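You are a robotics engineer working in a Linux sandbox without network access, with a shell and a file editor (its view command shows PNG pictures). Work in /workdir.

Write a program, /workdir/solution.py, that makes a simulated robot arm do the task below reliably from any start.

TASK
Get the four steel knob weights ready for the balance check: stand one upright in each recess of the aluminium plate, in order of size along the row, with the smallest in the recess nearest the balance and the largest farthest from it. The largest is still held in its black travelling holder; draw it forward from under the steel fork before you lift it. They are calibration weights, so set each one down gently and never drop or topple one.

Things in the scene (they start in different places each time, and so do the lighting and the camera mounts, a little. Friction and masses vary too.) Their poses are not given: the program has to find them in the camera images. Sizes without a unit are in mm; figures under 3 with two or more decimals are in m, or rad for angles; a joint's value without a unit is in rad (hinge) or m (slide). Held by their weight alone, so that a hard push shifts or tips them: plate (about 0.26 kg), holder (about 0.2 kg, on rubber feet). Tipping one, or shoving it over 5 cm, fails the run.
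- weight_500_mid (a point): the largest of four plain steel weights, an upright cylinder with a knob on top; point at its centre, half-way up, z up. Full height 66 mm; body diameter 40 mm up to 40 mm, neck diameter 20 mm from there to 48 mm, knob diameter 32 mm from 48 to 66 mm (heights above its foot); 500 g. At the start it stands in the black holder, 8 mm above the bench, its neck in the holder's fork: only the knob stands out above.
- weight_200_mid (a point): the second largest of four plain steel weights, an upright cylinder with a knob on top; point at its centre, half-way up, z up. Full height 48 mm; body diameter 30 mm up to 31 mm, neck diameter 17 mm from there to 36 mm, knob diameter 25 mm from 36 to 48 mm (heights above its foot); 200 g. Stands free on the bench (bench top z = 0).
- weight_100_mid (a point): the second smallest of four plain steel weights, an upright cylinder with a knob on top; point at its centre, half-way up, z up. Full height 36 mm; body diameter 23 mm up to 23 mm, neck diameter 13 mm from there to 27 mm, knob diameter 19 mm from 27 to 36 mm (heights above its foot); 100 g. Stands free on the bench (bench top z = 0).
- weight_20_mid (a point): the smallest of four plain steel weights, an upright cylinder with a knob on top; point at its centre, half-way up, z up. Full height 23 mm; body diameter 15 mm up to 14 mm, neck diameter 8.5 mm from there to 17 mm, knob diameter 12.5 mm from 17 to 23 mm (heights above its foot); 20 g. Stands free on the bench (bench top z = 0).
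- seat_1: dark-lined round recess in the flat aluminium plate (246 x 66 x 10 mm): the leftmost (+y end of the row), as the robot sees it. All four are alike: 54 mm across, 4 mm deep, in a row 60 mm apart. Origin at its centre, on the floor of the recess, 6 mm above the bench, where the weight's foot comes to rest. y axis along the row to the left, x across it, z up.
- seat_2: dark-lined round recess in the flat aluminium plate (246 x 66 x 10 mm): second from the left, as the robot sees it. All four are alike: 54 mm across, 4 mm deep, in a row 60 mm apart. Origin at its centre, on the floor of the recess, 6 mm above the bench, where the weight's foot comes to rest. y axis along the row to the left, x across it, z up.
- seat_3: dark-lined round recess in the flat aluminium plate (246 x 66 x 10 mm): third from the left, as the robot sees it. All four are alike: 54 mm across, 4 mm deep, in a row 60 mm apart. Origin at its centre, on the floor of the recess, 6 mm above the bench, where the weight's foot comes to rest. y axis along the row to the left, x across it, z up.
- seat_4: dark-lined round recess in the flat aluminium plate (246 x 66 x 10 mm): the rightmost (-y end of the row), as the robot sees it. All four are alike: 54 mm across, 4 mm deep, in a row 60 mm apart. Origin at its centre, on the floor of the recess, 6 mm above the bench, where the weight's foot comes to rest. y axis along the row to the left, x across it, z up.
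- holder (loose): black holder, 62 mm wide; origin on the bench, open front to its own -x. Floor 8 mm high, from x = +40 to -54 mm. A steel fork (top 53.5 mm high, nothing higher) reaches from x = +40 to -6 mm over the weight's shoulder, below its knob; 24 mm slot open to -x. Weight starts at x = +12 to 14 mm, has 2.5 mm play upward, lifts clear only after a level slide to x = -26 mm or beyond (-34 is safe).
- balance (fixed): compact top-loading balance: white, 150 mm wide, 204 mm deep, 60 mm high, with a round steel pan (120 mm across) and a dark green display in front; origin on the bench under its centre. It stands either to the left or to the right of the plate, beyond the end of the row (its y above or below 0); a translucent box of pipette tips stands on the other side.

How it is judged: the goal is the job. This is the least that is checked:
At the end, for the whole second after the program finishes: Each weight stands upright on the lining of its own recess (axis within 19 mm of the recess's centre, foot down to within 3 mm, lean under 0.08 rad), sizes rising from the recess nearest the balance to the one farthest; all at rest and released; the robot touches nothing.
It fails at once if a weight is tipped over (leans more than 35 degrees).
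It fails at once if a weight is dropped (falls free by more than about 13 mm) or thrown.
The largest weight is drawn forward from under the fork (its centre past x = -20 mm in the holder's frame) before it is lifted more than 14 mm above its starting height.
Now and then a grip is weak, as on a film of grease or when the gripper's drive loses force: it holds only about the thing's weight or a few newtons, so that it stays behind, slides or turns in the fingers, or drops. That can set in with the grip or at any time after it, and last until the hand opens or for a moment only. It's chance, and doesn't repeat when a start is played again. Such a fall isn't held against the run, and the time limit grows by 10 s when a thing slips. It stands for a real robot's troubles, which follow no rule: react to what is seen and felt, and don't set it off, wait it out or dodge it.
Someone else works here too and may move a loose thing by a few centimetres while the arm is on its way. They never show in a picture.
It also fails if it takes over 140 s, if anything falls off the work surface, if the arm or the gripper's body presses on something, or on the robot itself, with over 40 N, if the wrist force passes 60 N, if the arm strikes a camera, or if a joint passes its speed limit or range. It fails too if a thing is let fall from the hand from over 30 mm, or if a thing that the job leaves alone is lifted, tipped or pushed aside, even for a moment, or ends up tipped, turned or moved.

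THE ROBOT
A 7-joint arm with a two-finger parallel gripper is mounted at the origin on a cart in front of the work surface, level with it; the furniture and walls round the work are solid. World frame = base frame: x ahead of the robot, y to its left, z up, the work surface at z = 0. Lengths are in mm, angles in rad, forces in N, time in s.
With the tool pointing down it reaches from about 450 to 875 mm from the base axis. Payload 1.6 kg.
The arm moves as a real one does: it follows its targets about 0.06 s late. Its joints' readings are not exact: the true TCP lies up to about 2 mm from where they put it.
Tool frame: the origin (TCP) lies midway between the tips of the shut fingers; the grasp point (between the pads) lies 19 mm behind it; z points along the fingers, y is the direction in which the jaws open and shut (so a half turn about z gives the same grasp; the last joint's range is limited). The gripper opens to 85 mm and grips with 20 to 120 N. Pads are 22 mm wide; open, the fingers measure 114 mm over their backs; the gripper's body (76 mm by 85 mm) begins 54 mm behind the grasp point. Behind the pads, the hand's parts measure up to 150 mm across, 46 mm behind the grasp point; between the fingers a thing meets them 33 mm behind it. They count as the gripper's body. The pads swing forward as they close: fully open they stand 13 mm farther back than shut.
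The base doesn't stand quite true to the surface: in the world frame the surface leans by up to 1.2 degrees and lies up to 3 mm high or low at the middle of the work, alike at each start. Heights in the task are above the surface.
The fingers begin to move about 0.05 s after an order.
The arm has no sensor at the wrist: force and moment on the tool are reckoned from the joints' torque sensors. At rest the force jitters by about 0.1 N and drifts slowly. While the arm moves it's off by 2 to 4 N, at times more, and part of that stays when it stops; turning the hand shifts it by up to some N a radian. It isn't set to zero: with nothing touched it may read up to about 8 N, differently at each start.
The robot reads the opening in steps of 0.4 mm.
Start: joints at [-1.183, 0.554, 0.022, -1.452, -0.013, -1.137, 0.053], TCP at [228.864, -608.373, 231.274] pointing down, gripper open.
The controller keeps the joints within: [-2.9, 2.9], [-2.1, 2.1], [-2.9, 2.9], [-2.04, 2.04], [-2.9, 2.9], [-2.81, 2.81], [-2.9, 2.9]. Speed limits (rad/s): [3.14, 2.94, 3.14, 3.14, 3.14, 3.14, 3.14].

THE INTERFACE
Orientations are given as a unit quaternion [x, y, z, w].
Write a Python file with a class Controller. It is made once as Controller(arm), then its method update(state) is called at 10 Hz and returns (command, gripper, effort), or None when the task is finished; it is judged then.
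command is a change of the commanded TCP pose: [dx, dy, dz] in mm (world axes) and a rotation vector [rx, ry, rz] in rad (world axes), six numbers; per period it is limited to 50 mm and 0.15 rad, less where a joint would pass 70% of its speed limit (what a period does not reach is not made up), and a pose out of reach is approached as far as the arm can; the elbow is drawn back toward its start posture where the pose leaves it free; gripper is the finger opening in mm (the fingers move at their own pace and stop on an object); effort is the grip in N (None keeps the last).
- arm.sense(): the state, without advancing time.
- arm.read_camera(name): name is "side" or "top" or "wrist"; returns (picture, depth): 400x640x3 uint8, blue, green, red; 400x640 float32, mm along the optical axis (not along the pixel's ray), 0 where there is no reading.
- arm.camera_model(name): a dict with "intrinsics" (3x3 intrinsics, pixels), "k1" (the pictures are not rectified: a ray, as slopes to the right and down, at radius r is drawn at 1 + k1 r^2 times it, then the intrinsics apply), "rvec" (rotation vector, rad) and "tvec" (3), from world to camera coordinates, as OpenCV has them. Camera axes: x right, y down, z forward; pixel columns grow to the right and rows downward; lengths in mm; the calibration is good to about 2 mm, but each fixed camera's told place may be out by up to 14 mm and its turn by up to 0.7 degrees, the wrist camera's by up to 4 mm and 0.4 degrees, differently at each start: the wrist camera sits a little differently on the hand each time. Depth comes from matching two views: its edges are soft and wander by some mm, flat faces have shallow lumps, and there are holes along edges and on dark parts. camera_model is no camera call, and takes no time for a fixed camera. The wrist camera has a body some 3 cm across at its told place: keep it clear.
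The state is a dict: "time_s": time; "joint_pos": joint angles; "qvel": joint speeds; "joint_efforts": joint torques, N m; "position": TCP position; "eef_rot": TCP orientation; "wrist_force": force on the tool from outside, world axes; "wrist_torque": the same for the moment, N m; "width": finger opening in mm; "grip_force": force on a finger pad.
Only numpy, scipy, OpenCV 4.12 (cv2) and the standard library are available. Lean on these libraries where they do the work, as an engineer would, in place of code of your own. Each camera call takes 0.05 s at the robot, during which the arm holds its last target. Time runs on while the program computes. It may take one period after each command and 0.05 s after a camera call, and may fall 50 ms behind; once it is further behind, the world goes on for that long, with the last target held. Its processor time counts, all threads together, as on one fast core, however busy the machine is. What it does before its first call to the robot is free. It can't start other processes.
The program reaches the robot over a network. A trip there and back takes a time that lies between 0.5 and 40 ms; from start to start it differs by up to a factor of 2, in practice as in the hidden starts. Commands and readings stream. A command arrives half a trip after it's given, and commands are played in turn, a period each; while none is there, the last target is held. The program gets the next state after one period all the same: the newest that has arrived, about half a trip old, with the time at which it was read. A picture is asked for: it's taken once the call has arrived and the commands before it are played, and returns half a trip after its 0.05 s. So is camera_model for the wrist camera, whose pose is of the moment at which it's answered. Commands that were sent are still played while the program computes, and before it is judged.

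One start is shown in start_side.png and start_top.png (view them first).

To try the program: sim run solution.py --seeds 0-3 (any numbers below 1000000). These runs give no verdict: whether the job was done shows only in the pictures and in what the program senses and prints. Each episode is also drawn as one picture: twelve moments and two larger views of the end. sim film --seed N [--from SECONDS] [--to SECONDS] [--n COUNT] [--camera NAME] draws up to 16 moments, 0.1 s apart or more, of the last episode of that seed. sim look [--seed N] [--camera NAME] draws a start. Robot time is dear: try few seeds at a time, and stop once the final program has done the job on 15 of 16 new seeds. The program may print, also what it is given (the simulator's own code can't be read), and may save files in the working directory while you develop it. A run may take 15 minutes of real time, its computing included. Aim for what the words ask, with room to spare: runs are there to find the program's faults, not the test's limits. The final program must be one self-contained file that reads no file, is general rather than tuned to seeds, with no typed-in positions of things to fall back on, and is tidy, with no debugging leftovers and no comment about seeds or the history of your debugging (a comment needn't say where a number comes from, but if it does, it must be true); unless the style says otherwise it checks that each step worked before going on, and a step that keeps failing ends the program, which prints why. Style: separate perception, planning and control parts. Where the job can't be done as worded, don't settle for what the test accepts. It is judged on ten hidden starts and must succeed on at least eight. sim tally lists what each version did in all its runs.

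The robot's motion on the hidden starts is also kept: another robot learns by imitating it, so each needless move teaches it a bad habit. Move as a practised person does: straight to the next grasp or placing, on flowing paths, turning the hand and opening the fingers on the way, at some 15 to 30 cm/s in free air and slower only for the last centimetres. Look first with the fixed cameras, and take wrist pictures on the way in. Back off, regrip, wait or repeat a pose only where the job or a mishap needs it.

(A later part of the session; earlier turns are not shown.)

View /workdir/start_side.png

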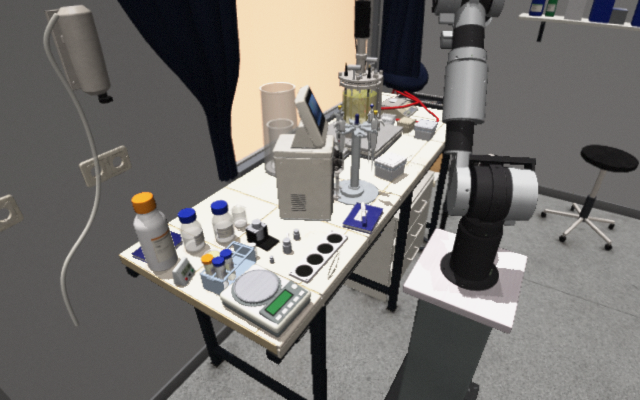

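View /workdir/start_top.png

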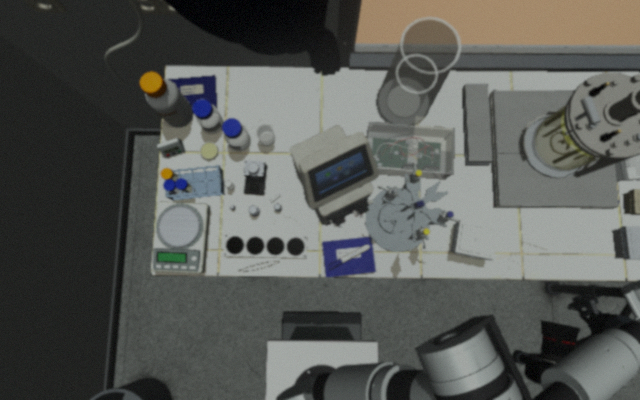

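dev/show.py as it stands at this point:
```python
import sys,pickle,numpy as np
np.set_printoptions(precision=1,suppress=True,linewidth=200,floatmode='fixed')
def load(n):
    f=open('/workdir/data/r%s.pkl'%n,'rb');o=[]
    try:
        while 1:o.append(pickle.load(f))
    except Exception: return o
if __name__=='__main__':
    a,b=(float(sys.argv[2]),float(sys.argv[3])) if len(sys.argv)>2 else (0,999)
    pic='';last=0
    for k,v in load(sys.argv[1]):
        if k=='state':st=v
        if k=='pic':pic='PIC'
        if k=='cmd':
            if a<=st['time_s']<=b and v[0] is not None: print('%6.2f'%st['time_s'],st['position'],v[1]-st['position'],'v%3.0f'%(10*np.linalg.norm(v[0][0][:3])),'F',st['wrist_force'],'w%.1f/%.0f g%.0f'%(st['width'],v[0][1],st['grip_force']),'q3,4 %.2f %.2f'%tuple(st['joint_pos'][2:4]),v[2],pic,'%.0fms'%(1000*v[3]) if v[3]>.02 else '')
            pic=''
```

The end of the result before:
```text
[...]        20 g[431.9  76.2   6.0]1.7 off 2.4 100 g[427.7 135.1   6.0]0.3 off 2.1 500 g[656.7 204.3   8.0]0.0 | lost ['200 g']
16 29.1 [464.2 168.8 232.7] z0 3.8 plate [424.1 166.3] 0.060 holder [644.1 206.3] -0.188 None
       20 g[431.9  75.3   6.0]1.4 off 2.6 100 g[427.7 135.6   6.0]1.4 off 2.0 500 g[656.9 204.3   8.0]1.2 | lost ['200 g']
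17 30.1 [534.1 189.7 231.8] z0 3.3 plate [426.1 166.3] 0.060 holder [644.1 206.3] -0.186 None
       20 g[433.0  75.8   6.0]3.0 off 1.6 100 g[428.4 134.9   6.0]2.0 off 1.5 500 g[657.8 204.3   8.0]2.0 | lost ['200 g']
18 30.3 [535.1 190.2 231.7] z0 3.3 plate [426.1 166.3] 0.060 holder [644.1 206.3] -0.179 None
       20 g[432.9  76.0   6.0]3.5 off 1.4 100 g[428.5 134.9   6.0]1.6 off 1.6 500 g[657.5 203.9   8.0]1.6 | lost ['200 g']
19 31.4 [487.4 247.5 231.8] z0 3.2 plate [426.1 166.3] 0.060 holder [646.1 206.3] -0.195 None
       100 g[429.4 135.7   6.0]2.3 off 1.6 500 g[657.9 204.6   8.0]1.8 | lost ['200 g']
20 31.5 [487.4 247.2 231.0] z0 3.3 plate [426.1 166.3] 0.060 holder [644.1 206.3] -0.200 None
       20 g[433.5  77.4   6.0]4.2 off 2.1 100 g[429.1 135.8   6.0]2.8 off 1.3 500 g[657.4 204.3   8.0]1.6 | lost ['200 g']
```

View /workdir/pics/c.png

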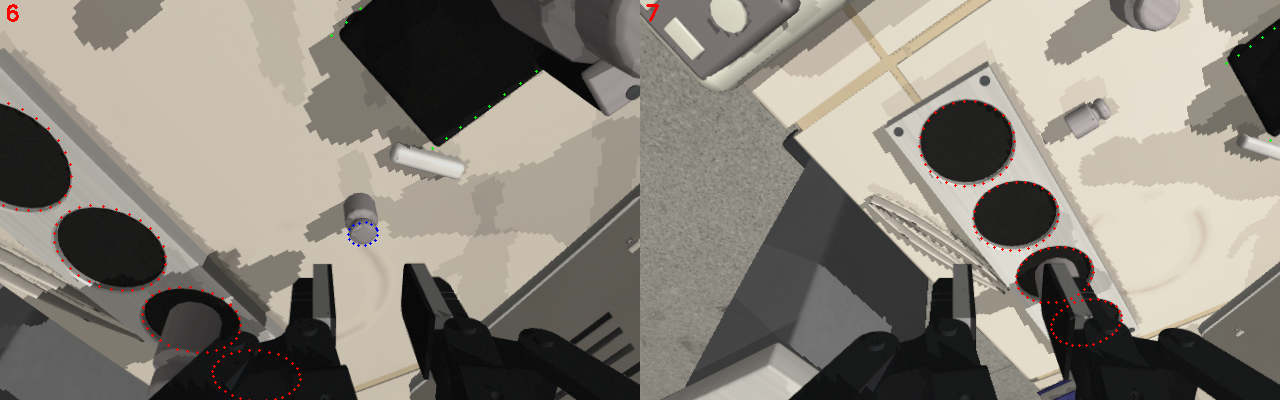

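```bash
cd /workdir/dev; cat > onset.py <<'E'
from show import *
import glob,re
N=0
for f in sorted(glob.glob('../data/r*.pkl')):
    n=re.findall(r'\d+',f)[0]
    if n in ('2840','2841','2842','2843'):continue
    t0=None
    for k,v in load(n):
        if k=='state':st=v
        if k=='cmd' and v[0] is not None:
            if 'carry' in v[2] and t0 is None:t0=st['time_s'];done=False;N+=1
            if v[0][1]>0:t0=None
            if t0 and not done and st['grip_force']<.9*v[0][2]:print(n,'%.1f after lift start'%(st['time_s']-t0),v[0][2],round(st['grip_force'],1));done=True
print(N)
E
python3 onset.py; cd ..; sed -n '125,520p' solution.py
```

```bash
cd /workdir; sed -n '520,1100p' solution.py
```

```text
2142 0.1 after lift start 25 6.0
2148 1.3 after lift start 40 24.6
2364 2.2 after lift start 25 3.5
91


class WeakGrip(Mishap):
    """The grip has lost its force while the weight is still between the pads."""


class GiveUp(Exception):
    """The job cannot be finished."""


# ======================================================================================
# Perception
# ======================================================================================

class Lens:
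    """A camera's optics, for pictures thinned to every `stride`th pixel."""

    def __init__(self, model, stride=1):
        self.stride, self.k1 = stride, model["k1"]
        self.matrix = np.asarray(model["intrinsics"], float) / [[stride], [stride], [1]]

    @cached_property
    def rays(self):
        rows, columns = 400 // self.stride, 640 // self.stride
        pixels = np.dstack(np.meshgrid(np.arange(columns), np.arange(rows))).astype(np.float32)
        slopes = cv2.undistortPoints(pixels.reshape(-1, 1, 2), self.matrix, np.array([self.k1, 0, 0, 0]))
        return np.dstack([slopes.reshape(rows, columns, 2), np.ones((rows, columns), np.float32)])

    def thinned(self, image):
        return np.ascontiguousarray(image[::self.stride, ::self.stride])

    def sample(self, image, points, outside):
        """Values of an image where a grid of points (rows x columns x 3, camera frame) is drawn."""
        x, y, z = cv2.split(points)
        x, y = x / z, y / z
        scale = np.maximum(1 + self.k1 * (x * x + y * y), 0.85)
        u = x * scale * self.matrix[0, 0] + self.matrix[0, 2]
        v = y * scale * self.matrix[1, 1] + self.matrix[1, 2]
        return cv2.remap(image, u.astype(np.float32), v.astype(np.float32), cv2.INTER_LINEAR,
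                         borderValue=outside)


def camera_pose(model):
    return Pose(np.asarray(model["tvec"], float).ravel(), Rotation.from_rotvec(np.ravel(model["rvec"]))).inverse()


def log_brightness(picture):
    return np.log(cv2.cvtColor(picture, cv2.COLOR_BGR2GRAY).astype(np.float32) + 8)


def calibrate_mount(lens, picture, mount):
    """Correct the wrist camera's told place on the hand from the outline of the fully open pads."""
    half, tip = FULL_OPENING / 2, -pad_setback(FULL_OPENING)
    edge, outward = [], []
    for side in (-1, 1):
        edge += [(x, side * half, tip) for x in np.linspace(-7, 6, 12)]
        edge += [(-10.7, side * half, tip - z) for z in np.linspace(5, 24, 12)]
        edge += [(9.0, side * (half + y), tip - 0.6) for y in np.linspace(1, 6, 6)]
        outward += [(0, -side, 0)] * 24 + [(1, 0, 0)] * 6
    edge, outward = np.array(edge), np.array(outward, float)
    image = cv2.GaussianBlur(log_brightness(picture), (0, 0), 0.7)
    to_camera = mount.inverse().matrix()
    shift = np.zeros(3)
    for step, count, gap in ((1.0, 5, 0.8), (0.4, 3, 0.5), (0.15, 3, 0.3)):
        shifts = shift + step * np.array(list(itertools.product(range(-count, count + 1), repeat=3)))
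        outer, inner = (lens.sample(image, cv2.transform(shifts[:, None] + edge + d * outward, to_camera), 0)
                        for d in (gap, -gap))
        contrast = np.minimum(outer - inner, 1.0).mean(axis=1)
        shift = shifts[contrast.argmax()]
    if contrast.max() < 0.3:
        raise GiveUp("the finger pads cannot be made out in the wrist picture")
    return Pose(mount.position - shift, mount.rotation)


class View:
    """One picture with its points in the bench frame. `tool` is the hand's pose, for wrist pictures."""

    def __init__(self, lens, picture, depth, camera, tool=None):
        picture, depth = lens.thinned(picture), lens.thinned(depth)
        self.lens, self.picture, self.camera, self.tool = lens, picture, camera, tool
        self.brightness = log_brightness(picture)
        self.camera_points = lens.rays * depth[..., None]
        self.read = depth > 0
        self.hand = np.zeros(depth.shape, bool)
        if tool is not None:
            near = cv2.transform(self.camera_points, (tool.inverse() * camera).matrix())
            fingers = cv2.inRange(near, (-17, -80, -60), (17, 80, 2))
            body = cv2.inRange(near, (-42, -80, -200), (42, 80, -58))
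            self.hand = cv2.dilate((fingers | body) & self.read, np.ones((7, 7), np.uint8)) > 0
        self.valid = self.read & ~self.hand
        # Solid points: neither stray readings nor the smear behind a soft depth edge.
        typical = cv2.medianBlur(np.where(self.read, depth, np.float32(1e4)), 3)
        nearest = cv2.erode(typical, np.ones((5, 5), np.uint8))
        self.solid = self.valid & (depth > 0.985 * typical) & (depth < 1.04 * nearest)

    def measure_bench(self, bench, centre, radius, tolerances, tilt):
        """Refit the bench's pose to the points round `centre`; its tilt too if asked."""
        sparse = (slice(None, None, 4 // self.lens.stride),) * 2
        points = cv2.transform(self.camera_points[sparse], (bench.inverse() * self.camera).matrix())
        points = points[self.valid[sparse]].astype(float)
        points = points[(np.hypot(*(points[:, :2] - centre).T) < radius) & (abs(points[:, 2]) < 40)]
        if len(points) < 100:
            return bench
        counts, edges = np.histogram(points[:, 2], bins=np.arange(-40, 41, 1.0))
        counts = np.convolve(counts, np.ones(3), "same")
        lowest_level = edges[np.flatnonzero(counts > 0.4 * counts.max())[0]] + 1
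        terms = np.c_[np.ones(len(points)), (points[:, :2] - centre) * tilt]
        plane = np.array([lowest_level, 0, 0])
        for tolerance in tolerances:
            near = abs(terms @ plane - points[:, 2]) < tolerance
            plane = np.linalg.lstsq(terms[near], points[near, 2], rcond=None)[0]
        offset = (plane[0] - plane[1:] @ centre) * UP
        return bench * Pose(offset, Rotation.from_rotvec([plane[2], -plane[1], 0]))

    def level(self, bench):
        """Express the view in a bench frame."""
        self.bench = bench
        camera = bench.inverse() * self.camera
        self.to_camera = camera.inverse().matrix()
        self.points = cv2.transform(self.camera_points, camera.matrix())
        self.heights = np.where(self.valid, self.points[..., 2], np.float32(-99))
        self.raised = ((self.heights > 20) | self.hand).astype(np.float32)

    def sample(self, image, x, y, height, outside):
        points = np.dstack([x, y, np.full_like(x, height)])
        return self.lens.sample(image, cv2.transform(points, self.to_camera), outside)

    def darkness(self, x, y, height, cell):
        """On a level grid: +1 where low things are black, -1 where they are not, 0 where hidden."""
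        hidden = self.sample(self.raised, x, y, height, 1) > 0.1
        if hidden.all():
            return np.zeros_like(x)
        image = self.sample(self.brightness, x, y, height, 0)
        image[hidden] = np.percentile(image[~hidden], 70)
        around = cv2.morphologyEx(image, cv2.MORPH_CLOSE, np.ones((int(76 / cell) | 1,) * 2, np.uint8))
        return np.where(hidden, np.float32(0), np.clip((around - image - 0.75) / 0.4, -1, 1))

    def shows_bare(self, top):
        """Whether the camera looks through a point where a weight's top should be."""
        x, y = square_grid(top[:2], 3, 1)
        seen = self.sample(self.heights, x, y, top[2], -99)
        return np.mean((seen > -6) & (seen < top[2] - 6)) > 0.8


def square_grid(centre, half, cell):
    steps = np.arange(-int(half / cell), int(half / cell) + 1) * cell
    return np.meshgrid(np.float32(centre[0] + steps), np.float32(centre[1] + steps), indexing="ij")


def match_pattern(evidence, pattern, size, guess, span, turns, cell, trust=0.0):
    """Best placement of a pattern within `span` and `turns` of a guess, and its score (mm2 of agreement).

    `evidence(x, y, cell)` and `pattern(x, y)` give matching lists of layers; `size` is the pattern's radius.
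    Each mm away from the guess costs `trust`.
    """
    x, y = square_grid((0, 0), size, cell)
    steps = int(span / cell)
    layers = evidence(*square_grid(guess.xy, (len(x) // 2 + steps + 0.5) * cell, cell), cell)
    dx, dy = square_grid((0, 0), (steps + 0.5) * cell, cell)
    best = (guess, -np.inf)
    for turn in turns:
        shapes = pattern(*Placement(np.zeros(2), guess.yaw + turn).to_own(x, y))
        score = cell ** 2 * sum(cv2.matchTemplate(np.float32(layer), np.float32(shape), cv2.TM_CCORR)
                                for layer, shape in zip(layers, shapes))
        score -= trust * (np.hypot(dx, dy) + 2 * size * abs(turn))
        peak = np.unravel_index(score.argmax(), score.shape)
        if score[peak] > best[1]:
            best = Placement(guess.xy + np.array([dx[peak], dy[peak]]), guess.yaw + turn), score[peak]
    return best


def plate_pattern(x, y):
    recess = in_recess(x, y)
    return [recess, on_plate(x, y) & ~recess]


def holder_pattern(x, y):
    floor = 2.0 * on_holder(x, y) - on_holder(x, y, 10)
    head = 1.5 * on_holder(x, y, front=FORK_FRONT) - 0.5 * on_holder(x, y, 16)
    return [floor, head]


def find_plate(view, guess, span, turns, trust=0.0):
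    """The plate's placement, its score, and by how much that beats the guess's."""
    def evidence(x, y, cell):
        dark = view.darkness(x, y, (SEAT_FLOOR + PLATE_TOP) / 2, cell)
        raised = np.clip(view.sample(view.heights, x, y, PLATE_TOP, -99) / 3 - 1.5, -1, 1) * (dark != 0)
        return [dark, 0.5 * raised - np.maximum(dark, 0)]

    plate, _ = match_pattern(evidence, plate_pattern, 132, guess, span, turns, 5, trust)
    plate, score = match_pattern(evidence, plate_pattern, 132, plate, 6, np.linspace(-0.04, 0.04, 5), 2, trust)
    return plate, score, score - match_pattern(evidence, plate_pattern, 132, guess, 0, [0], 2)[1]


def find_holder(view, guess, span, turns, trust=0.0):
    def evidence(x, y, cell):
        seen = view.sample(view.heights, x, y, FORK_TOP, -99)
        level_with_fork = (seen > FORK_TOP - 12) & (seen < HOLDER_FLOOR + LARGEST.height + 10)
        head = np.where(seen < -20, 0, np.where(level_with_fork, 1, -1))
        return [view.darkness(x, y, HOLDER_FLOOR / 2, cell), 0.5 * head]

    holder, _ = match_pattern(evidence, holder_pattern, 84, guess, span, turns, 5, trust)
    return match_pattern(evidence, holder_pattern, 84, Placement(holder.xy, floor_edge_yaw(view, holder)), 6, [0], 2)


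def floor_edge_yaw(view, holder):
    """The holder's yaw, refined by the direction of the edges of its black floor."""
    x, y = square_grid(holder.to_bench(-30, 0), 55, 1.5)
    darkness = view.darkness(x, y, HOLDER_FLOOR / 2, 1.5)
    seen = cv2.erode(np.uint8(darkness != 0), np.ones((9, 9), np.uint8)) > 0
    darkness = cv2.GaussianBlur(darkness, (0, 0), 1.5)
    slope = cv2.Scharr(darkness, -1, 0, 1) + 1j * cv2.Scharr(darkness, -1, 1, 0)
    own_x, own_y = holder.to_own(x, y)
    slope = slope[seen & on_holder(own_x, own_y, 8) & ~on_holder(own_x, own_y, -8) & (own_x < FORK_FRONT - 5)]
    yaw = holder.yaw
    for tolerance in (0.3, 0.2, 0.15):
        turn = wrap(4 * (np.angle(slope) - yaw)) / 4
        strength = abs(slope) ** 2 * (abs(turn) < tolerance)
        yaw += (turn @ strength) / (strength.sum() + 100)
    return yaw


def find_balance(view):
    """Position of the balance's display: the largest deep green patch at the balance's height."""
    blue, green, red = cv2.split(view.picture.astype(np.float32))
    mask = (green > 1.35 * np.maximum(red, blue) + 4) & (view.heights > 25) & (view.heights < 80)
    count, labels, stats, _ = cv2.connectedComponentsWithStats(mask.astype(np.uint8))
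    areas = stats[1:, cv2.CC_STAT_AREA]
    if count < 2 or areas.max() < 30:
        raise Mishap("the balance is not in the top picture")
    return view.points[labels == 1 + areas.argmax()][:, :2].mean(axis=0)


class Sighting(NamedTuple):
    foot: np.ndarray
    whole: bool     # the knob's top was seen in full
    misfit: float


def find_knobs(view, weight, support):
    """Flat discs with the size of a weight's knob, at its height above whatever lies below them."""
    taller = cv2.dilate(np.uint8(view.heights > weight.height + PLATE_TOP + 8), np.ones((5, 5), np.uint8))
    heights = np.where(taller, np.float32(0), view.heights)
    hidden = cv2.dilate(taller | view.hand, np.ones((3, 3), np.uint8))
    hidden[[0, -1]] = hidden[:, [0, -1]] = 1
    found = []
    for base in (0, SEAT_FLOOR):
        above = (heights > base + weight.height - 4).astype(np.uint8)
        for outline in cv2.findContours(above, cv2.RETR_EXTERNAL, cv2.CHAIN_APPROX_SIMPLE)[0]:
            left, upper, columns, rows = cv2.boundingRect(outline)
            if min(columns, rows) < 4 or max(columns, rows) > 80:
                continue
            window = np.s_[upper:upper + rows, left:left + columns]
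            blob = np.zeros((rows, columns), np.uint8)
            cv2.drawContours(blob, [outline], -1, 1, cv2.FILLED, offset=(-left, -upper))
            points = view.points[window][(blob & above[window]) > 0]
            ranked = np.sort(points[:, 2])
            top = ranked[(np.searchsorted(ranked, ranked[int(0.9 * len(ranked))] - 2) + len(ranked)) // 2]
            if not 0 < top - weight.height + 3 < PLATE_TOP + 6:
                continue
            disc = cv2.moments(cv2.convexHull(np.ascontiguousarray(points[points[:, 2] > top - 2.5, :2])))
            if disc["m00"] < 20:
                continue
            xy = np.array([disc["m10"], disc["m01"]]) / disc["m00"]
            blur = 0.008 * (view.camera.position[2] - top)    # soft depth edges make a disc look smaller
            size_error = 2 * np.sqrt(disc["m00"] / np.pi) + blur - weight.knob
            height_error = top - weight.height - support(xy)
            oblong = np.hypot(disc["mu20"] - disc["mu02"], 2 * disc["mu11"]) / (disc["mu20"] + disc["mu02"])
            whole = not (hidden[window] & blob).any() or size_error > -0.08 * weight.knob
            slack = 2 + 0.7 * blur
            smallest, most_oblong = (-slack, 0.5) if whole else (-max(0.22 * weight.knob, slack), 0.6)
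            if abs(height_error) < 3 and smallest < size_error < slack and oblong < most_oblong:
                found.append(Sighting(at_height(xy, support(xy)), whole, abs(size_error) + abs(height_error)))
    return found


def held_top(view, weight):
    """Height of the knob's top between the pads above the TCP, or None if it is not there."""
    tool = view.bench.inverse() * view.tool
    offsets = view.points[view.read] - np.float32(tool.position)
    offsets = offsets[(abs(offsets[:, 2] - weight.grip_depth / 2) < weight.grip_depth / 2 + 4)]
    offsets = offsets[np.hypot(offsets[:, 0], offsets[:, 1]) < 0.27 * weight.knob]
    return float(np.median(offsets[:, 2])) if len(offsets) > 8 else None


class HeightMap:
    """Height of whatever stands on each cell of the space in front of the robot."""
    CELL = 3.0
    CORNER = np.array([90.0, -900.0])
    SHAPE = (300, 600)

    def __init__(self):
        self.heights = np.zeros(self.SHAPE, np.float32)

    @classmethod
    def cells(cls, points):
        """Indices of the cells under points; those beyond the map fall on its border."""
        index = ((points[..., :2] - cls.CORNER) / cls.CELL).astype(int)
        return np.clip(index[..., 0], 0, cls.SHAPE[0] - 1), np.clip(index[..., 1], 0, cls.SHAPE[1] - 1)

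    def add(self, points):
        np.maximum.at(self.heights, self.cells(points), points[:, 2])

    def paint(self, placement, radius, region, height):
        """Set the cells for which `region(x, y)` holds in the placement's own frame."""
        (i0, i1), (j0, j1) = self.cells(placement.xy + np.array([[-radius], [radius + self.CELL]]))
        i, j = np.mgrid[i0:i1, j0:j1] + 0.5
        own = placement.to_own(self.CORNER[0] + i * self.CELL, self.CORNER[1] + j * self.CELL)
        self.heights[i0:i1, j0:j1][region(*own)] = height

    def paint_disc(self, xy, radius, height):
        self.paint(Placement(xy, 0), radius, lambda x, y: np.hypot(x, y) < radius, height)


class Scene:
    """What is known about the bench and the things on it."""
    TALL = 85   # no part of the job stands higher

    def __init__(self, view, tcp):
        """First survey, from the top camera; `tcp` tells which points belong to the arm."""
        centre = view.camera.position[:2] + [250, 0]
        self.bench = view.measure_bench(Pose(np.zeros(3), Rotation.identity()), centre, 550,
                                        (12, 10, 8, 6, 5, 4, 4), tilt=True)
        view.level(self.bench)
        self.plate, plate_score, _ = find_plate(view, Placement(centre, 0), 380, np.linspace(-1.5, 1.5, 31))
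        self.holder, holder_score = find_holder(view, self.plate, 330, np.linspace(-np.pi, np.pi, 29))
        if plate_score < 3500 or holder_score < 2000:
            raise Mishap("the plate or the holder is not in the top picture")
        balance = find_balance(view)
        offsets = sorted(SEAT_OFFSETS, key=lambda y: np.linalg.norm(self.plate.to_bench(0, y) - balance))
        self.seat_offsets = dict(zip(WEIGHTS, offsets))

        points = view.points[view.valid & (view.heights > 30)]
        along, across = Placement(np.zeros(2), np.arctan2(tcp[1], tcp[0])).to_own(points[:, 0], points[:, 1])
        arm = (abs(across) < 250) & (along < np.hypot(*tcp[:2]) + 250)
        self.top_points = points[~arm]
        self._map_top_points(np.zeros(2))
        self.clutter = HeightMap()    # the scenery as the wrist camera has seen it
        self.aligned = False
        self.feet = {}          # weight -> where its foot stands; absent if lost or in the hand
        self.sightings = {}     # those of the latest picture

    def seat(self, weight):
        return at_height(self.plate.to_bench(0, self.seat_offsets[weight]), SEAT_FLOOR)

    def seated(self, weight):
        foot = self.feet.get(weight)
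        return foot is not None and np.linalg.norm(foot - self.seat(weight)) < min(
            10, SEAT_RADIUS - weight.body / 2)

    def support(self, xy):
        """Height of the surface on which a weight at `xy` would stand."""
        x, y = self.plate.to_own(*xy)
        if on_plate(x, y):
            return SEAT_FLOOR if in_recess(x, y) else PLATE_TOP
        return HOLDER_FLOOR if on_holder(*self.holder.to_own(*xy)) else 0

    def can_stand(self, weight, xy):
        """Whether there is level, free ground for a weight at `xy`."""
        rim = [heading(angle) * weight.body / 2 for angle in np.linspace(0, 2 * np.pi, 12, endpoint=False)]
        ground = self.support(xy)
        return (all(self.support(xy + 1.2 * r) <= ground == self.support(xy + 0.6 * r) for r in rim)
                and not self.clutter.heights[HeightMap.cells(xy + np.array(rim) * [[[1.2]], [[0.5]]])].any()
                and all(np.linalg.norm(foot[:2] - xy) > (weight.body + other.body) / 2 + 10
                        for other, foot in self.feet.items()))

    def draw_needed(self, weight):
        """The level slide that brings a weight out from under the fork; zero if it is free."""
        x, y = self.holder.to_own(*self.feet[weight][:2])
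        distance = max(x - DRAWN_X, 0) if weight is LARGEST and on_holder(x, y) else 0
        return at_height(-distance * heading(self.holder.yaw), 0)

    def update(self, view, wide=False, held=None):
        """Take in a wrist picture. A wide one also gives the bench's tilt."""
        below = view.tool.position[:2]
        self.bench = view.measure_bench(self.bench, below, 220 if wide else 110,
                                        (5, 3, 2, 1.5, 1.5) if wide else (2, 1.5), tilt=wide)
        view.level(self.bench)
        self._track_plate(view, wide)
        if wide or np.linalg.norm(self.holder.xy - below) < 70 and held is None:
            holder, score = find_holder(view, self.holder, 60, np.linspace(-0.4, 0.4, 5), trust=4)
            if score > 1500:
                self.holder = holder
        self._track_weights(view, held)
        points = view.points[view.solid]
        self.clutter.add(points[points[:, 2] > 4])
        self.rough.heights[self.rough.cells(points)] = 0
        self._erase_known_things(below if held else None, held)

    def _map_top_points(self, shift):
        """Map the top camera's points. Those of low things stand only until the wrist camera has seen the spot."""
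        points = self.top_points + np.float32(at_height(shift, 0))
        self.tall, self.rough = HeightMap(), HeightMap()
        self.tall.add(points[points[:, 2] > self.TALL])
        self.rough.add(points[points[:, 2] <= self.TALL])
```

```text

    def _track_plate(self, view, wide):
        """A close picture shows only part of the plate: it overrules what is known only if clearly better."""
        plate, score, gain = find_plate(view, self.plate, 65 if wide else 40, np.linspace(-0.2, 0.2, 5), trust=8)
        if score < 800 or not wide and gain < 200 + 0.15 * score:
            return
        if not self.aligned:
            self._map_top_points(plate.xy - self.plate.xy)
            self.aligned = True
        for weight in [w for w in self.feet if self.seated(w)]:
            own = self.plate.to_own(*self.feet[weight][:2])
            self.feet[weight] = at_height(plate.to_bench(*own), SEAT_FLOOR)
        self.plate = plate

    def _track_weights(self, view, held):
        self.sightings = {}
        for weight in WEIGHTS:
            if weight is held:
                continue
            known = self.feet.get(weight)
            gone = known is None or view.shows_bare(known + weight.height * UP)
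            found = [s for s in find_knobs(view, weight, self.support)
                     if gone or s.whole and np.linalg.norm(s.foot - known) < 70]
            if found:
                self.sightings[weight] = min(found, key=lambda s: s.misfit + 5 * (not s.whole))
                self.feet[weight] = self.sightings[weight].foot
            elif gone:
                self.feet.pop(weight, None)

    def _erase_known_things(self, hand_xy, held):
        """Keep the maps for the scenery alone: the job's things are drawn in where they are at the time."""
        spots = [(w, foot[:2]) for w, foot in self.feet.items()] + ([(held, hand_xy)] if held else [])
        for layer, margin in ((self.clutter, 6), (self.rough, 14)):
            layer.paint(self.plate, 145, lambda x, y: on_plate(x, y, margin), 0)
            layer.paint(self.holder, 90, lambda x, y: on_holder(x, y, margin), 0)
            for weight, xy in spots:
                layer.paint_disc(xy, weight.body / 2 + margin, 0)

    def obstacles(self, without=None):
        things = HeightMap()
        things.paint(self.plate, 140, on_plate, PLATE_TOP)
        things.paint(self.holder, 80, on_holder, HOLDER_FLOOR)
        things.paint(self.holder, 80, lambda x, y: on_holder(x, y, front=FORK_FRONT), FORK_TOP)
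        for weight, foot in self.feet.items():
            if weight is not without:
                things.paint_disc(foot[:2], weight.body / 2 + 1, foot[2] + weight.height)
        for layer in (self.tall, self.rough, self.clutter):
            np.maximum(things.heights, layer.heights, out=things.heights)
        return things


# ======================================================================================
# Planning
# ======================================================================================

LEAN = 0.28            # the hand leans toward its camera's side, which keeps the wrist out and clear
WRIST_RADIUS = 500     # with the wrist nearer to the shoulder than this, the elbow has to swing aside
JAW_MARGIN = 7         # between each open pad and the knob
HOVERS = np.array([28, 55, 85])    # finger tips above a knob when it is measured for the last time
LEAST_ROOM = 3         # round the open hand, for it to come down on a weight
LOOK_HEIGHT = 115      # of the TCP, for a look at what is below the hand
SURVEY_HEIGHT = 235
SEAT_HOVER = 11        # foot above the recess's floor when the recess is measured for the last time
DRAW_SPEED = 75
TURN_RATE = 1.25
ACCELERATION = 600


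def hand_rotation(yaw, lean=LEAN):
    """Hand pointing down with its camera toward `yaw`. It leans about the jaws' axis: the pads stay upright."""
    return Rotation.from_euler("ZYX", np.stack(np.broadcast_arrays(yaw, lean, np.pi), axis=-1))


def hand_yaw(pose):
    return wrap(pose.rotation.as_euler("ZYX")[0] - np.pi / 2) + np.pi / 2


def opening_for(weight):
    return weight.knob + 2 * JAW_MARGIN


def hand_outline(opening, fine=False):
    """Points on the outside of the fingers, the gripper, its camera and the wrist, in the tool frame."""
    half, back, span = opening / 2, pad_setback(opening), 64 + 11 * opening / FULL_OPENING
    finger = np.array([(PAD_HALF_WIDTH, half, -back), (PAD_HALF_WIDTH, half + 7.5, -back),
                       (9, half + 14.5, -back - 10), (13, half + 14.5, -back - 36), (14, half + 30, -back - 44),
                       (14, min(half + 38, span), -back - 55), (14, span, -85)])
    rows = np.vstack([resample(finger, 28) if fine else finger,
                      [(38, 42, -73), (38, 21, -73), (38, 0, -73), (45, 45, -160), (50, 50, -WRIST_LENGTH)]])
    mirrors = [(k, side, 1) for k in np.linspace(-1, 1, 5 if fine else 3) for side in (-1, 1)]
    camera = CAMERA_PLACE + [(dx, dy, 20) for dx in (-20, 0, 20) for dy in (-20, 0, 20)]
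    return np.vstack([(rows[:, None] * mirrors).reshape(-1, 3), camera])


def room_around(obstacles, points, headroom):
    """Level distance from each point to the nearest thing that reaches to within `headroom` below it."""
    i, j = obstacles.cells(points)
    border = 20
    i0, j0 = max(i.min() - border, 0), max(j.min() - border, 0)
    heights = obstacles.heights[i0:i.max() + border, j0:j.max() + border]
    levels = np.r_[np.arange(0, 90, 3), np.arange(90, 180, 10), np.arange(180, 800, 20)]
    level = np.maximum(np.searchsorted(levels, points[..., 2] - headroom, side="right") - 1, 0)
    distances = np.zeros((len(levels), *heights.shape), np.float32)
    for k in np.flatnonzero(np.bincount(level.ravel())):
        distances[k] = cv2.distanceTransform((heights <= levels[k]).astype(np.uint8), cv2.DIST_L2, 3)
    return np.minimum(distances[level, i - i0, j - j0], border) * obstacles.CELL


def crowding(obstacles, points, wanted, headroom):
    """Shortfall of room for each set of points (the last axis but one runs over a set)."""
    return np.maximum(wanted - room_around(obstacles, points, headroom).min(axis=-1), 0)


def resample(points, count):
    lengths = np.r_[0, np.cumsum(np.linalg.norm(np.diff(points, axis=0), axis=1) + 1e-9)]
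    stations = np.linspace(0, lengths[-1], count)
    return np.column_stack([np.interp(stations, lengths, axis) for axis in points.T])


def path_length(points):
    return np.linalg.norm(np.diff(points, axis=0), axis=1).sum()


def rounded(corners, softness):
    """A dense path along a polyline, its corners rounded off; the ends and their directions are kept."""
    corners = np.array(corners, float)
    length = max(path_length(corners), 1e-3)
    count = int(np.clip(2 * length, 20, 400))
    path = resample(corners, count)
    padded = np.pad(path, ((count, count), (0, 0)), mode="reflect", reflect_type="odd")
    return resample(gaussian_filter1d(padded, min(softness / length, 0.25) * count, axis=0)[count:-count], count)


def turned(start, end, progress, span):
    """Rotations that ease from `start` to `end` while the progress along a path runs through `span`."""
    u = np.clip((progress - span[0]) / (span[1] - span[0]), 0, 1)
    return Rotation.from_rotvec(np.outer(u * u * (3 - 2 * u), (end * start.inv()).as_rotvec())) * start


@dataclass
class Move:
    """A path with the hand's turn along it and its speeds."""
    path: np.ndarray
    rotation: Rotation           # at the end
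    speed: float
    end_speed: float = 0.0
    turn_span: tuple = (0.0, 1.0)
    draw_length: float = 0.0     # this much of the start is taken at DRAW_SPEED

    def timed(self, start_rotation, start_speed):
        """The poses to command, one a period."""
        length, count = max(path_length(self.path), 1e-3), len(self.path)
        step = length / (count - 1)
        bend = np.linalg.norm(np.gradient(np.gradient(self.path, step, axis=0), step, axis=0), axis=1)
        progress = np.linspace(0, 1, count)
        rotations = turned(start_rotation, self.rotation, progress, self.turn_span)
        turn_rate = np.r_[(rotations[1:] * rotations[:-1].inv()).magnitude(), 0] / step
        arrival = self.end_speed + 4 if self.end_speed else 14    # the arm overshoots an abrupt stop
        limit = np.minimum.reduce([np.where(length * progress < self.draw_length, DRAW_SPEED, self.speed) ** 2,
                                   ACCELERATION / (bend + 1e-9),
                                   (TURN_RATE / (turn_rate + 1e-9)) ** 2,
                                   (arrival + 7 * length * (1 - progress)) ** 2])
        limit[0], limit[-1] = min(limit[0], start_speed ** 2), min(limit[-1], self.end_speed ** 2)
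        gain = 2 * ACCELERATION * length * progress
        limit = np.minimum.accumulate(limit - gain) + gain
        speeds = np.sqrt(np.maximum(np.minimum.accumulate((limit + gain)[::-1])[::-1] - gain, 0))
        times = np.r_[0, np.cumsum(2 * step / (speeds[1:] + speeds[:-1]))]
        ticks = np.linspace(0, times[-1], int(np.ceil(times[-1] / PERIOD)) + 1)[1:]
        reached = np.interp(ticks, times, progress)
        positions = np.column_stack([np.interp(reached, progress, axis) for axis in self.path.T])
        return [Pose(p, r) for p, r in zip(positions, turned(start_rotation, self.rotation, reached, self.turn_span))]

    def sweep(self, start_rotation, outline, count):
        """Where the points of an outline in the tool frame pass (count x points x 3)."""
        rotations = turned(start_rotation, self.rotation, np.linspace(0, 1, count), self.turn_span)
        return resample(self.path, count)[:, None] + outline @ rotations.as_matrix().transpose(0, 2, 1)


def survey_pose(scene):
    """From here the wrist camera sees the plate, the holder and the bench between them."""
    yaw = scene.plate.yaw + np.pi / 2
    xy = scene.plate.xy + 0.3 * (scene.holder.xy - scene.plate.xy) + 20 * heading(yaw)
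    return Pose(at_height(xy, SURVEY_HEIGHT), hand_rotation(yaw, lean=0))


def plan_transit(scene, pose):
    """The shortest arch from the start to the survey pose that clears the tall things and stays in reach."""
    goal = survey_pose(scene)
    start, chord = pose.position, goal.position - pose.position
    moves = []
    for height, bow, descent in itertools.product(range(330, 520, 45), (0, 0.1, 0.2), (0.72, 0.86)):
        crest = [at_height(start + 0.3 * chord, height), at_height((1 - bow) * (start + descent * chord), height)]
        moves.append(Move(rounded([start, *crest, goal.position], 70), goal.rotation, 300, 110, (0.0, 0.97)))
    points = np.array([move.sweep(pose.rotation, hand_outline(FULL_OPENING), 40) for move in moves])
    shortfall = crowding(scene.obstacles(), points, 45, 35).max(axis=1)
    folded = [max(WRIST_RADIUS - np.linalg.norm(move.path + (WRIST_LENGTH - SHOULDER_HEIGHT) * UP, axis=1).min(), 0)
              for move in moves]
    best = np.argmin([path_length(move.path) for move in moves] + 100 * shortfall + 10 * np.array(folded))
    if shortfall[best] > 25:
        raise GiveUp("there is no clear way to the work")
    return moves[best]


def choose_weight(scene, pose):
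    """The first of the shortest round through the weights still to do.

    The holder is emptied last, and a weight close beside a taller one waits until that has gone.
    """
    def travel(order):
        stops = [pose.position] + [p for w in order for p in (scene.feet[w], scene.seat(w))]
        return path_length(np.array(stops)[:, :2])

    def seat_free(weight):
        return all(np.linalg.norm((foot - scene.seat(weight))[:2]) > (weight.body + other.body) / 2 + 8
                   for other, foot in scene.feet.items() if other is not weight)

    def hemmed_in(weight):
        foot = scene.feet[weight]
        return any(np.linalg.norm(foot - other_foot) < other.body / 2 + 36 and other.height > weight.height
                   for other, other_foot in scene.feet.items())

    to_do = [w for w in WEIGHTS if not scene.seated(w)]
    orders = [order for order in itertools.permutations(to_do) if seat_free(order[0])]
    if not orders:
        raise GiveUp("the weights block each other's recesses")
    orders.sort(key=lambda order: travel(order) + 1000 * scene.draw_needed(order[0]).any())
    free = (w for w in dict.fromkeys(order[0] for order in orders) if not scene.draw_needed(w).any())
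    return next((w for w in free if not hemmed_in(w)), orders[0][0])


def grip_point(weight, foot):
    return foot + (weight.height - weight.grip_depth) * UP


def room_for_hand(obstacles, weight, foot, yaws):
    """Level room round the open hand at a weight's knob, for each yaw."""
    outlines = hand_outline(opening_for(weight), fine=True) @ hand_rotation(yaws).as_matrix().transpose(0, 2, 1)
    return room_around(obstacles, grip_point(weight, foot) + outlines, 1).min(axis=-1)


def yaw_options(scene, obstacles, weight, foot, preferred):
    """Yaws of the hand at a weight and their costs: for lack of room, a cramped arm, and turning."""
    yaws = np.arctan2(foot[1], foot[0]) + np.radians(np.arange(-20, 151, 10))
    yaws = np.r_[yaws, np.clip(preferred, yaws[0], yaws[-1])]
    room = room_for_hand(obstacles, weight, foot, yaws)
    wrist = grip_point(weight, foot) - WRIST_LENGTH * hand_rotation(yaws).apply(UP)
    return yaws, (np.maximum(13 - room, 0) ** 2 + 40 * np.maximum(7 - room, 0) ** 2
                  + 0.8 * np.maximum(WRIST_RADIUS - np.hypot(wrist[:, 0], wrist[:, 1]), 0) + 25 * abs(yaws - preferred))


def plan_approach(scene, weight, current_yaw, blind):
    """The hand's yaw for a grasp, and a height above the knob from which the camera has a clear view of it.

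    `blind` lists the pairs from which it had none. Under the fork the jaws best lie along the draw,
    so that a pad pushes the weight out.
    """
    obstacles, foot = scene.obstacles(weight), scene.feet[weight]
    preferred = scene.holder.yaw + np.pi / 2 if scene.draw_needed(weight).any() else current_yaw
    yaws, cost = yaw_options(scene, obstacles, weight, foot, preferred)
    to_camera = hand_rotation(yaws).apply(CAMERA_PLACE) + HOVERS[:, None, None] * UP
    sight = foot + weight.height * UP + np.linspace(0.03, 0.5, 24)[:, None] * to_camera[..., None, :]
    blocked = crowding(obstacles, sight, weight.knob / 2 + 7, 3)
    cost = cost + np.minimum(4 * blocked ** 2, 150) + 0.4 * HOVERS[:, None]
    for yaw, hover in blind:
        cost += 100 * np.outer(HOVERS <= hover, abs(yaws - yaw) < 0.3)
    row, column = np.unravel_index(cost.argmin(), cost.shape)
    return yaws[column], HOVERS[row]


def plan_reach(scene, pose, velocity, goal, end_speed):
    """The lowest clear arch for the empty hand. It arrives downward, and leaves upward unless it is high."""
    start = pose.position
    moves = []
    alongside = abs(start[2] - goal.position[2]) < 6 and np.linalg.norm(velocity) > 20
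    for height in goal.position[2] + np.array([0 if alongside else 16, 30, 45, 65, 90]):
        high = start[2] > height + 10
        lead = start + 0.15 * velocity if high else at_height(start, max(height, start[2]))
        path = rounded([start, lead, at_height(goal.position, height), goal.position], 19)
        leave = 0 if high else min(22 / path_length(path), 0.3)
        moves.append(Move(path, goal.rotation, 260, end_speed, (leave, 0.92)))
    points = np.array([move.sweep(pose.rotation, hand_outline(40), 24) for move in moves])
    shortfall = crowding(scene.obstacles(), points, 12, 8)
    return moves[np.argmin([path_length(move.path) for move in moves] + 2 * (shortfall ** 2).sum(axis=1))]


def plan_line(pose, end, speed, end_speed=0.0):
    return Move(rounded([pose.position, end], 1), pose.rotation, speed, end_speed)


def plan_descent(pose, end, above, speed, end_speed=0.0):
    """Down to a point, in line with it by the time it is `above` higher."""
    knee = at_height(end, min(end[2] + above, pose.position[2]))
    return Move(rounded([pose.position, knee, end], 3), pose.rotation, speed, end_speed)


def plan_carry(scene, pose, weight, hang, draw):
    """A low path to just above the weight's recess, round the other things where that is short, else over them.

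    `hang` is the TCP's height above the foot; `draw` is the level slide that comes before the lift.
    """
    obstacles = scene.obstacles(weight)
    seat = scene.seat(weight)
    yaws, cost = yaw_options(scene, obstacles, weight, seat, hand_yaw(pose))
    rotation = hand_rotation(yaws[cost.argmin()])
    start = pose.position + draw
    chord = (seat - start)[:2]
    across = np.array([-chord[1], chord[0]]) / max(np.linalg.norm(chord), 100)
    u = np.linspace(0, 1, 15)[:, None]
    bulges = (0, -35, 35, -70, 70)
    tracks = np.array([start[:2] + u * chord + 3 * u * (1 - u) * ((1 - u) * first + u * second) * across
                       for first in bulges for second in bulges])

    turn = turned(pose.rotation, rotation, u[:, 0], (0, 1)).as_matrix()
    hand = hand_outline(weight.knob) @ turn.transpose(0, 2, 1) + hang * UP
    rim = [at_height(weight.body / 2 * heading(a), 0) for a in np.linspace(0, 2 * np.pi, 10, endpoint=False)]
    outline = np.concatenate([hand, np.tile(rim, (len(u), 1, 1))], axis=1)
    # High enough for a sliding weight to leave the pads before its foot can catch on anything.
    lowest = max(PLATE_TOP + max(weight.grip_depth + 2, 11), scene.support(start[:2]) + weight.grip_depth + 10)
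    heights = lowest + np.array([0, 12, 26, 42, 62])
    feet = np.array([np.dstack([tracks, np.full(tracks.shape[:2], h)]) for h in heights])
    shortfall = crowding(obstacles, np.float32(feet)[..., None, :] + np.float32(outline), 15, 8)
    over_clutter = room_around(scene.clutter, feet[0] * (1, 1, 0), 0) < weight.body / 2
    cost = (np.array([path_length(track) for track in tracks]) + 2.5 * heights[:, None] + 8 * over_clutter.sum(axis=-1)
            + (shortfall ** 2).sum(axis=-1) + 500 * (shortfall.max(axis=-1) > 10))
    route = feet[np.unravel_index(cost.argmin(), cost.shape)] + hang * UP

    path = rounded([pose.position, start, *route, seat + (SEAT_HOVER + hang) * UP], 6)
    lifted = (np.linalg.norm(draw) + abs(route[0, 2] - start[2])) / path_length(path)
    return Move(path, rotation, 170, 30, (min(lifted, 0.6), 0.95), np.linalg.norm(draw))


# ======================================================================================
# Control
# ======================================================================================

class Robot:
    """The arm, its hand and its cameras. Actions are generators that yield one command a period."""
    EXPOSURE_AGE = 0.055    # a picture is this much older than the state read after it

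    def __init__(self, arm):
        self.arm = arm
        self.state = arm.sense()
        self.target = self.measured(self.state)
        self.velocity = np.zeros(3)
        self.free_force = self.force    # the recent reading with nothing touched
        self.opening, self.effort = FULL_OPENING, WEIGHTS[0].effort
        self.top_model, self.wrist_model = arm.camera_model("top"), arm.camera_model("wrist")
        self.top_lens, self.wrist_lens = Lens(self.top_model), Lens(self.wrist_model, stride=2)
        self.mount = self.target.inverse() * camera_pose(self.wrist_model)

    @staticmethod
    def measured(state):
        return Pose(np.array(state["position"], float), Rotation.from_quat(state["eef_rot"]))

    @property
    def force(self):
        return np.array(self.state["wrist_force"], float)

    @property
    def width(self):
        return self.state["width"]

    def calibrate(self):
        self.mount = calibrate_mount(Lens(self.wrist_model), self.arm.read_camera("wrist")[0], self.mount)

    def top_view(self):
        return View(self.top_lens, *self.arm.read_camera("top"), camera_pose(self.top_model))

    def wrist_view(self):
        before = self.arm.sense()
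        picture, depth = self.arm.read_camera("wrist")
        after = self.arm.sense()
        share = np.clip(1 - self.EXPOSURE_AGE / max(after["time_s"] - before["time_s"], 1e-3), 0, 1)
        first, last = self.measured(before), self.measured(after)
        tool = Pose(first.position + share * (last.position - first.position),
                    Rotation.from_rotvec(share * (last.rotation * first.rotation.inv()).as_rotvec()) * first.rotation)
        return View(self.wrist_lens, picture, depth, tool * self.mount, tool)

    def command(self, pose):
        change = np.r_[pose.position - self.target.position, (pose.rotation * self.target.rotation.inv()).as_rotvec()]
        self.target, self.velocity = pose, change[:3] / PERIOD
        return change, self.opening, self.effort

    def hold(self, periods=1):
        for _ in range(periods):
            yield self.command(self.target)

    def shift(self, offset):
        return self.command(Pose(self.target.position + offset, self.target.rotation))

    def coast(self):
        """Keep moving for a period, which leaves time to compute."""
        yield self.shift(self.velocity * PERIOD)

    def follow(self, bench, move, watch=None, bump=12):
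        """Run a move planned in the bench frame. `watch` is called every period: it may raise, or end the move."""
        for pose in move.timed((bench.inverse() * self.target).rotation, np.linalg.norm(self.velocity)):
            yield self.command(bench * pose)
            if watch and watch():
                return
            change = self.force - self.free_force
            if np.linalg.norm(change) > bump:
                raise Mishap("the hand met something")
            self.free_force = self.free_force + 0.35 * np.clip(change, -3, 3)

    def resynchronise(self):
        """At rest: if the arm did not get to its target, plan on from where it is."""
        actual = self.measured(self.state)
        if np.linalg.norm(actual.position - self.target.position) > 4:
            self.target = actual

    def set_jaws(self, opening, effort=None):
        """Order an opening and wait until the fingers are there or have stopped on something."""
        self.opening, self.effort = opening, effort or self.effort
        for period in range(15):
            width = self.width
            yield from self.hold()
            if opening > 0 and self.width > opening - 5 or period > 0 and abs(self.width - width) < 0.5:
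                return


class Job:
    """The sequence of the work, with a check after each step."""
    ATTEMPTS = 5
    CREEP_SPEED = 3.0
    LANDING_FORCE = 2.0
    FINGER_GIVE = 5.0   # under load the opening reads less than the knob, by up to this
    FORK_LIFT = 1.3     # half the play under the fork

    def __init__(self, robot):
        self.robot = robot
        self.scene = None
        self.blind = {weight: [] for weight in WEIGHTS}    # approaches that gave no view
        self.held = None    # the weight in the hand
        self.hang = 0.0     # how far its foot is below the TCP

    @property
    def pose(self):
        return self.scene.bench.inverse() * self.robot.target

    def go(self, move, watch=None):
        return self.robot.follow(self.scene.bench, move, watch, bump=20 if self.held else 12)

    def report(self, event):
        print(f"{self.robot.state['time_s']:.1f} s: {event}")

    def look(self, wide=False):
        """Take a wrist picture; it also shows whether a held weight has slid down."""
        view = self.robot.wrist_view()
        self.scene.update(view, wide, self.held)
        top = held_top(view, self.held) if self.held else None
        if top is not None and self.held.height - top > self.hang + 1.5:
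            self.hang = self.held.height - top

    def run(self):
        self.first_look()
        yield from self.go(plan_transit(self.scene, self.pose))
        view = self.robot.wrist_view()
        yield from self.robot.coast()
        self.scene.update(view, wide=True)
        yield from self.robot.coast()
        failures = dict.fromkeys([None, *WEIGHTS], 0)
        while True:
            weight = None
            try:
                if len(self.scene.feet) < len(WEIGHTS):
                    yield from self.search(failures[None])
                elif all(map(self.scene.seated, WEIGHTS)):
                    if (yield from self.withdraw()):
                        return
                else:
                    weight = choose_weight(self.scene, self.pose)
                    yield from self.transfer(weight)
            except Mishap as mishap:
                self.report(mishap)
                failures[weight] += 1
                yield from self.recover(weight)
                if failures[weight] >= self.ATTEMPTS:
                    raise GiveUp(f"after {self.ATTEMPTS} attempts, {mishap}") from mishap

    def first_look(self):
        self.robot.calibrate()
        for _ in range(self.ATTEMPTS):
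            try:
                self.scene = Scene(self.robot.top_view(), self.robot.target.position)
                return
            except Mishap as mishap:
                reason = str(mishap)
        raise GiveUp(reason)

    def transfer(self, weight):
        yield from self.reach(weight)
        for _ in range(3):
            try:
                draw = yield from self.grasp(weight)
                yield from self.carry(draw)
            except WeakGrip as mishap:
                self.report(mishap)
                yield from self.set_down_here()
                yield from self.go(plan_line(self.pose, grip_point(weight, self.scene.feet[weight]), 30))
            else:
                yield from self.set_down(self.scene.seat(weight))
                return
        raise Mishap(f"the grip on the {weight.name} weight stays weak")

    def reach(self, weight):
        """Bring the open hand over a weight, measure it from there and come down round its knob."""
        robot, scene = self.robot, self.scene
        for _ in range(4):
            expected = scene.feet[weight]
            yaw, hover = plan_approach(scene, weight, hand_yaw(self.pose), self.blind[weight])
            goal = Pose(expected + (weight.height + hover) * UP, hand_rotation(yaw))
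            clear = min(self.pose.position[2] + 25, goal.position[2] - 1)

            def shape_hand():
                if self.pose.position[2] > clear:
                    robot.opening = opening_for(weight)

            yield from self.go(plan_reach(scene, self.pose, robot.velocity, goal, 50), shape_hand)
            self.look()
            sighting = scene.sightings.get(weight)
            if weight not in scene.feet:
                raise Mishap(f"the {weight.name} weight is not where it was")
            if np.linalg.norm(scene.feet[weight] - expected) > 10:
                self.report(f"the {weight.name} weight has been moved")
            elif not (sighting and sighting.whole):
                self.report(f"the {weight.name} weight is hidden from here")
                self.blind[weight].append((yaw, hover))
            elif room_for_hand(scene.obstacles(weight), weight, sighting.foot, [yaw])[0] < LEAST_ROOM:
                self.report(f"the hand does not fit round the {weight.name} weight this way")
            else:
                yield from self.go(plan_descent(self.pose, grip_point(weight, sighting.foot), weight.grip_depth + 8, 90))
                return
        raise Mishap(f"the {weight.name} weight cannot be reached")

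    def grasp(self, weight):
        """Close on the knob. Returns the slide needed before lifting."""
        robot, scene = self.robot, self.scene
        yield from robot.set_jaws(0, weight.effort)
        if not -self.FINGER_GIVE < robot.width - weight.knob < 1:
            raise Mishap(f"the fingers closed to {robot.width:.1f} mm on the {weight.name} weight")
        height = (scene.bench.inverse() * robot.measured(robot.state)).position[2]
        draw = scene.draw_needed(weight)
        self.held, self.hang = weight, height - scene.feet.pop(weight)[2]
        self.check_grip()
        if draw.any():
            yield from self.go(plan_line(self.pose, at_height(self.pose.position, height + self.FORK_LIFT), 20))
        return draw

    def check_held(self):
        if self.robot.width < self.held.knob - self.FINGER_GIVE:
            weight, self.held = self.held, None
            raise Mishap(f"the {weight.name} weight slipped from the fingers")

    def check_grip(self):
        """A weak grip is answered at the first place where the weight can be set down."""
        self.check_held()
        if self.robot.state["grip_force"] < 0.35 * self.held.effort \
                and self.scene.can_stand(self.held, self.pose.position[:2]):
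            raise WeakGrip(f"the grip on the {self.held.name} weight has gone weak")

    def carry(self, draw):
        """Take the held weight to just above its recess."""
        for _ in range(3):
            yield from self.go(plan_carry(self.scene, self.pose, self.held, self.hang, draw), self.check_grip)
            draw = np.zeros(3)
            self.look()
            if np.linalg.norm((self.scene.seat(self.held) - self.pose.position)[:2]) < 8:
                return
            self.report("the plate has been moved")
        raise Mishap("the plate does not stay in place")

    def set_down(self, foot, speed=30):
        """Lower the held weight onto `foot`, creeping at the end, and let go once it is felt to stand."""
        robot, weight = self.robot, self.held
        rest = foot + self.hang * UP

        def landed(force):
            self.check_held()
            return robot.force[2] - robot.free_force[2] > force
```

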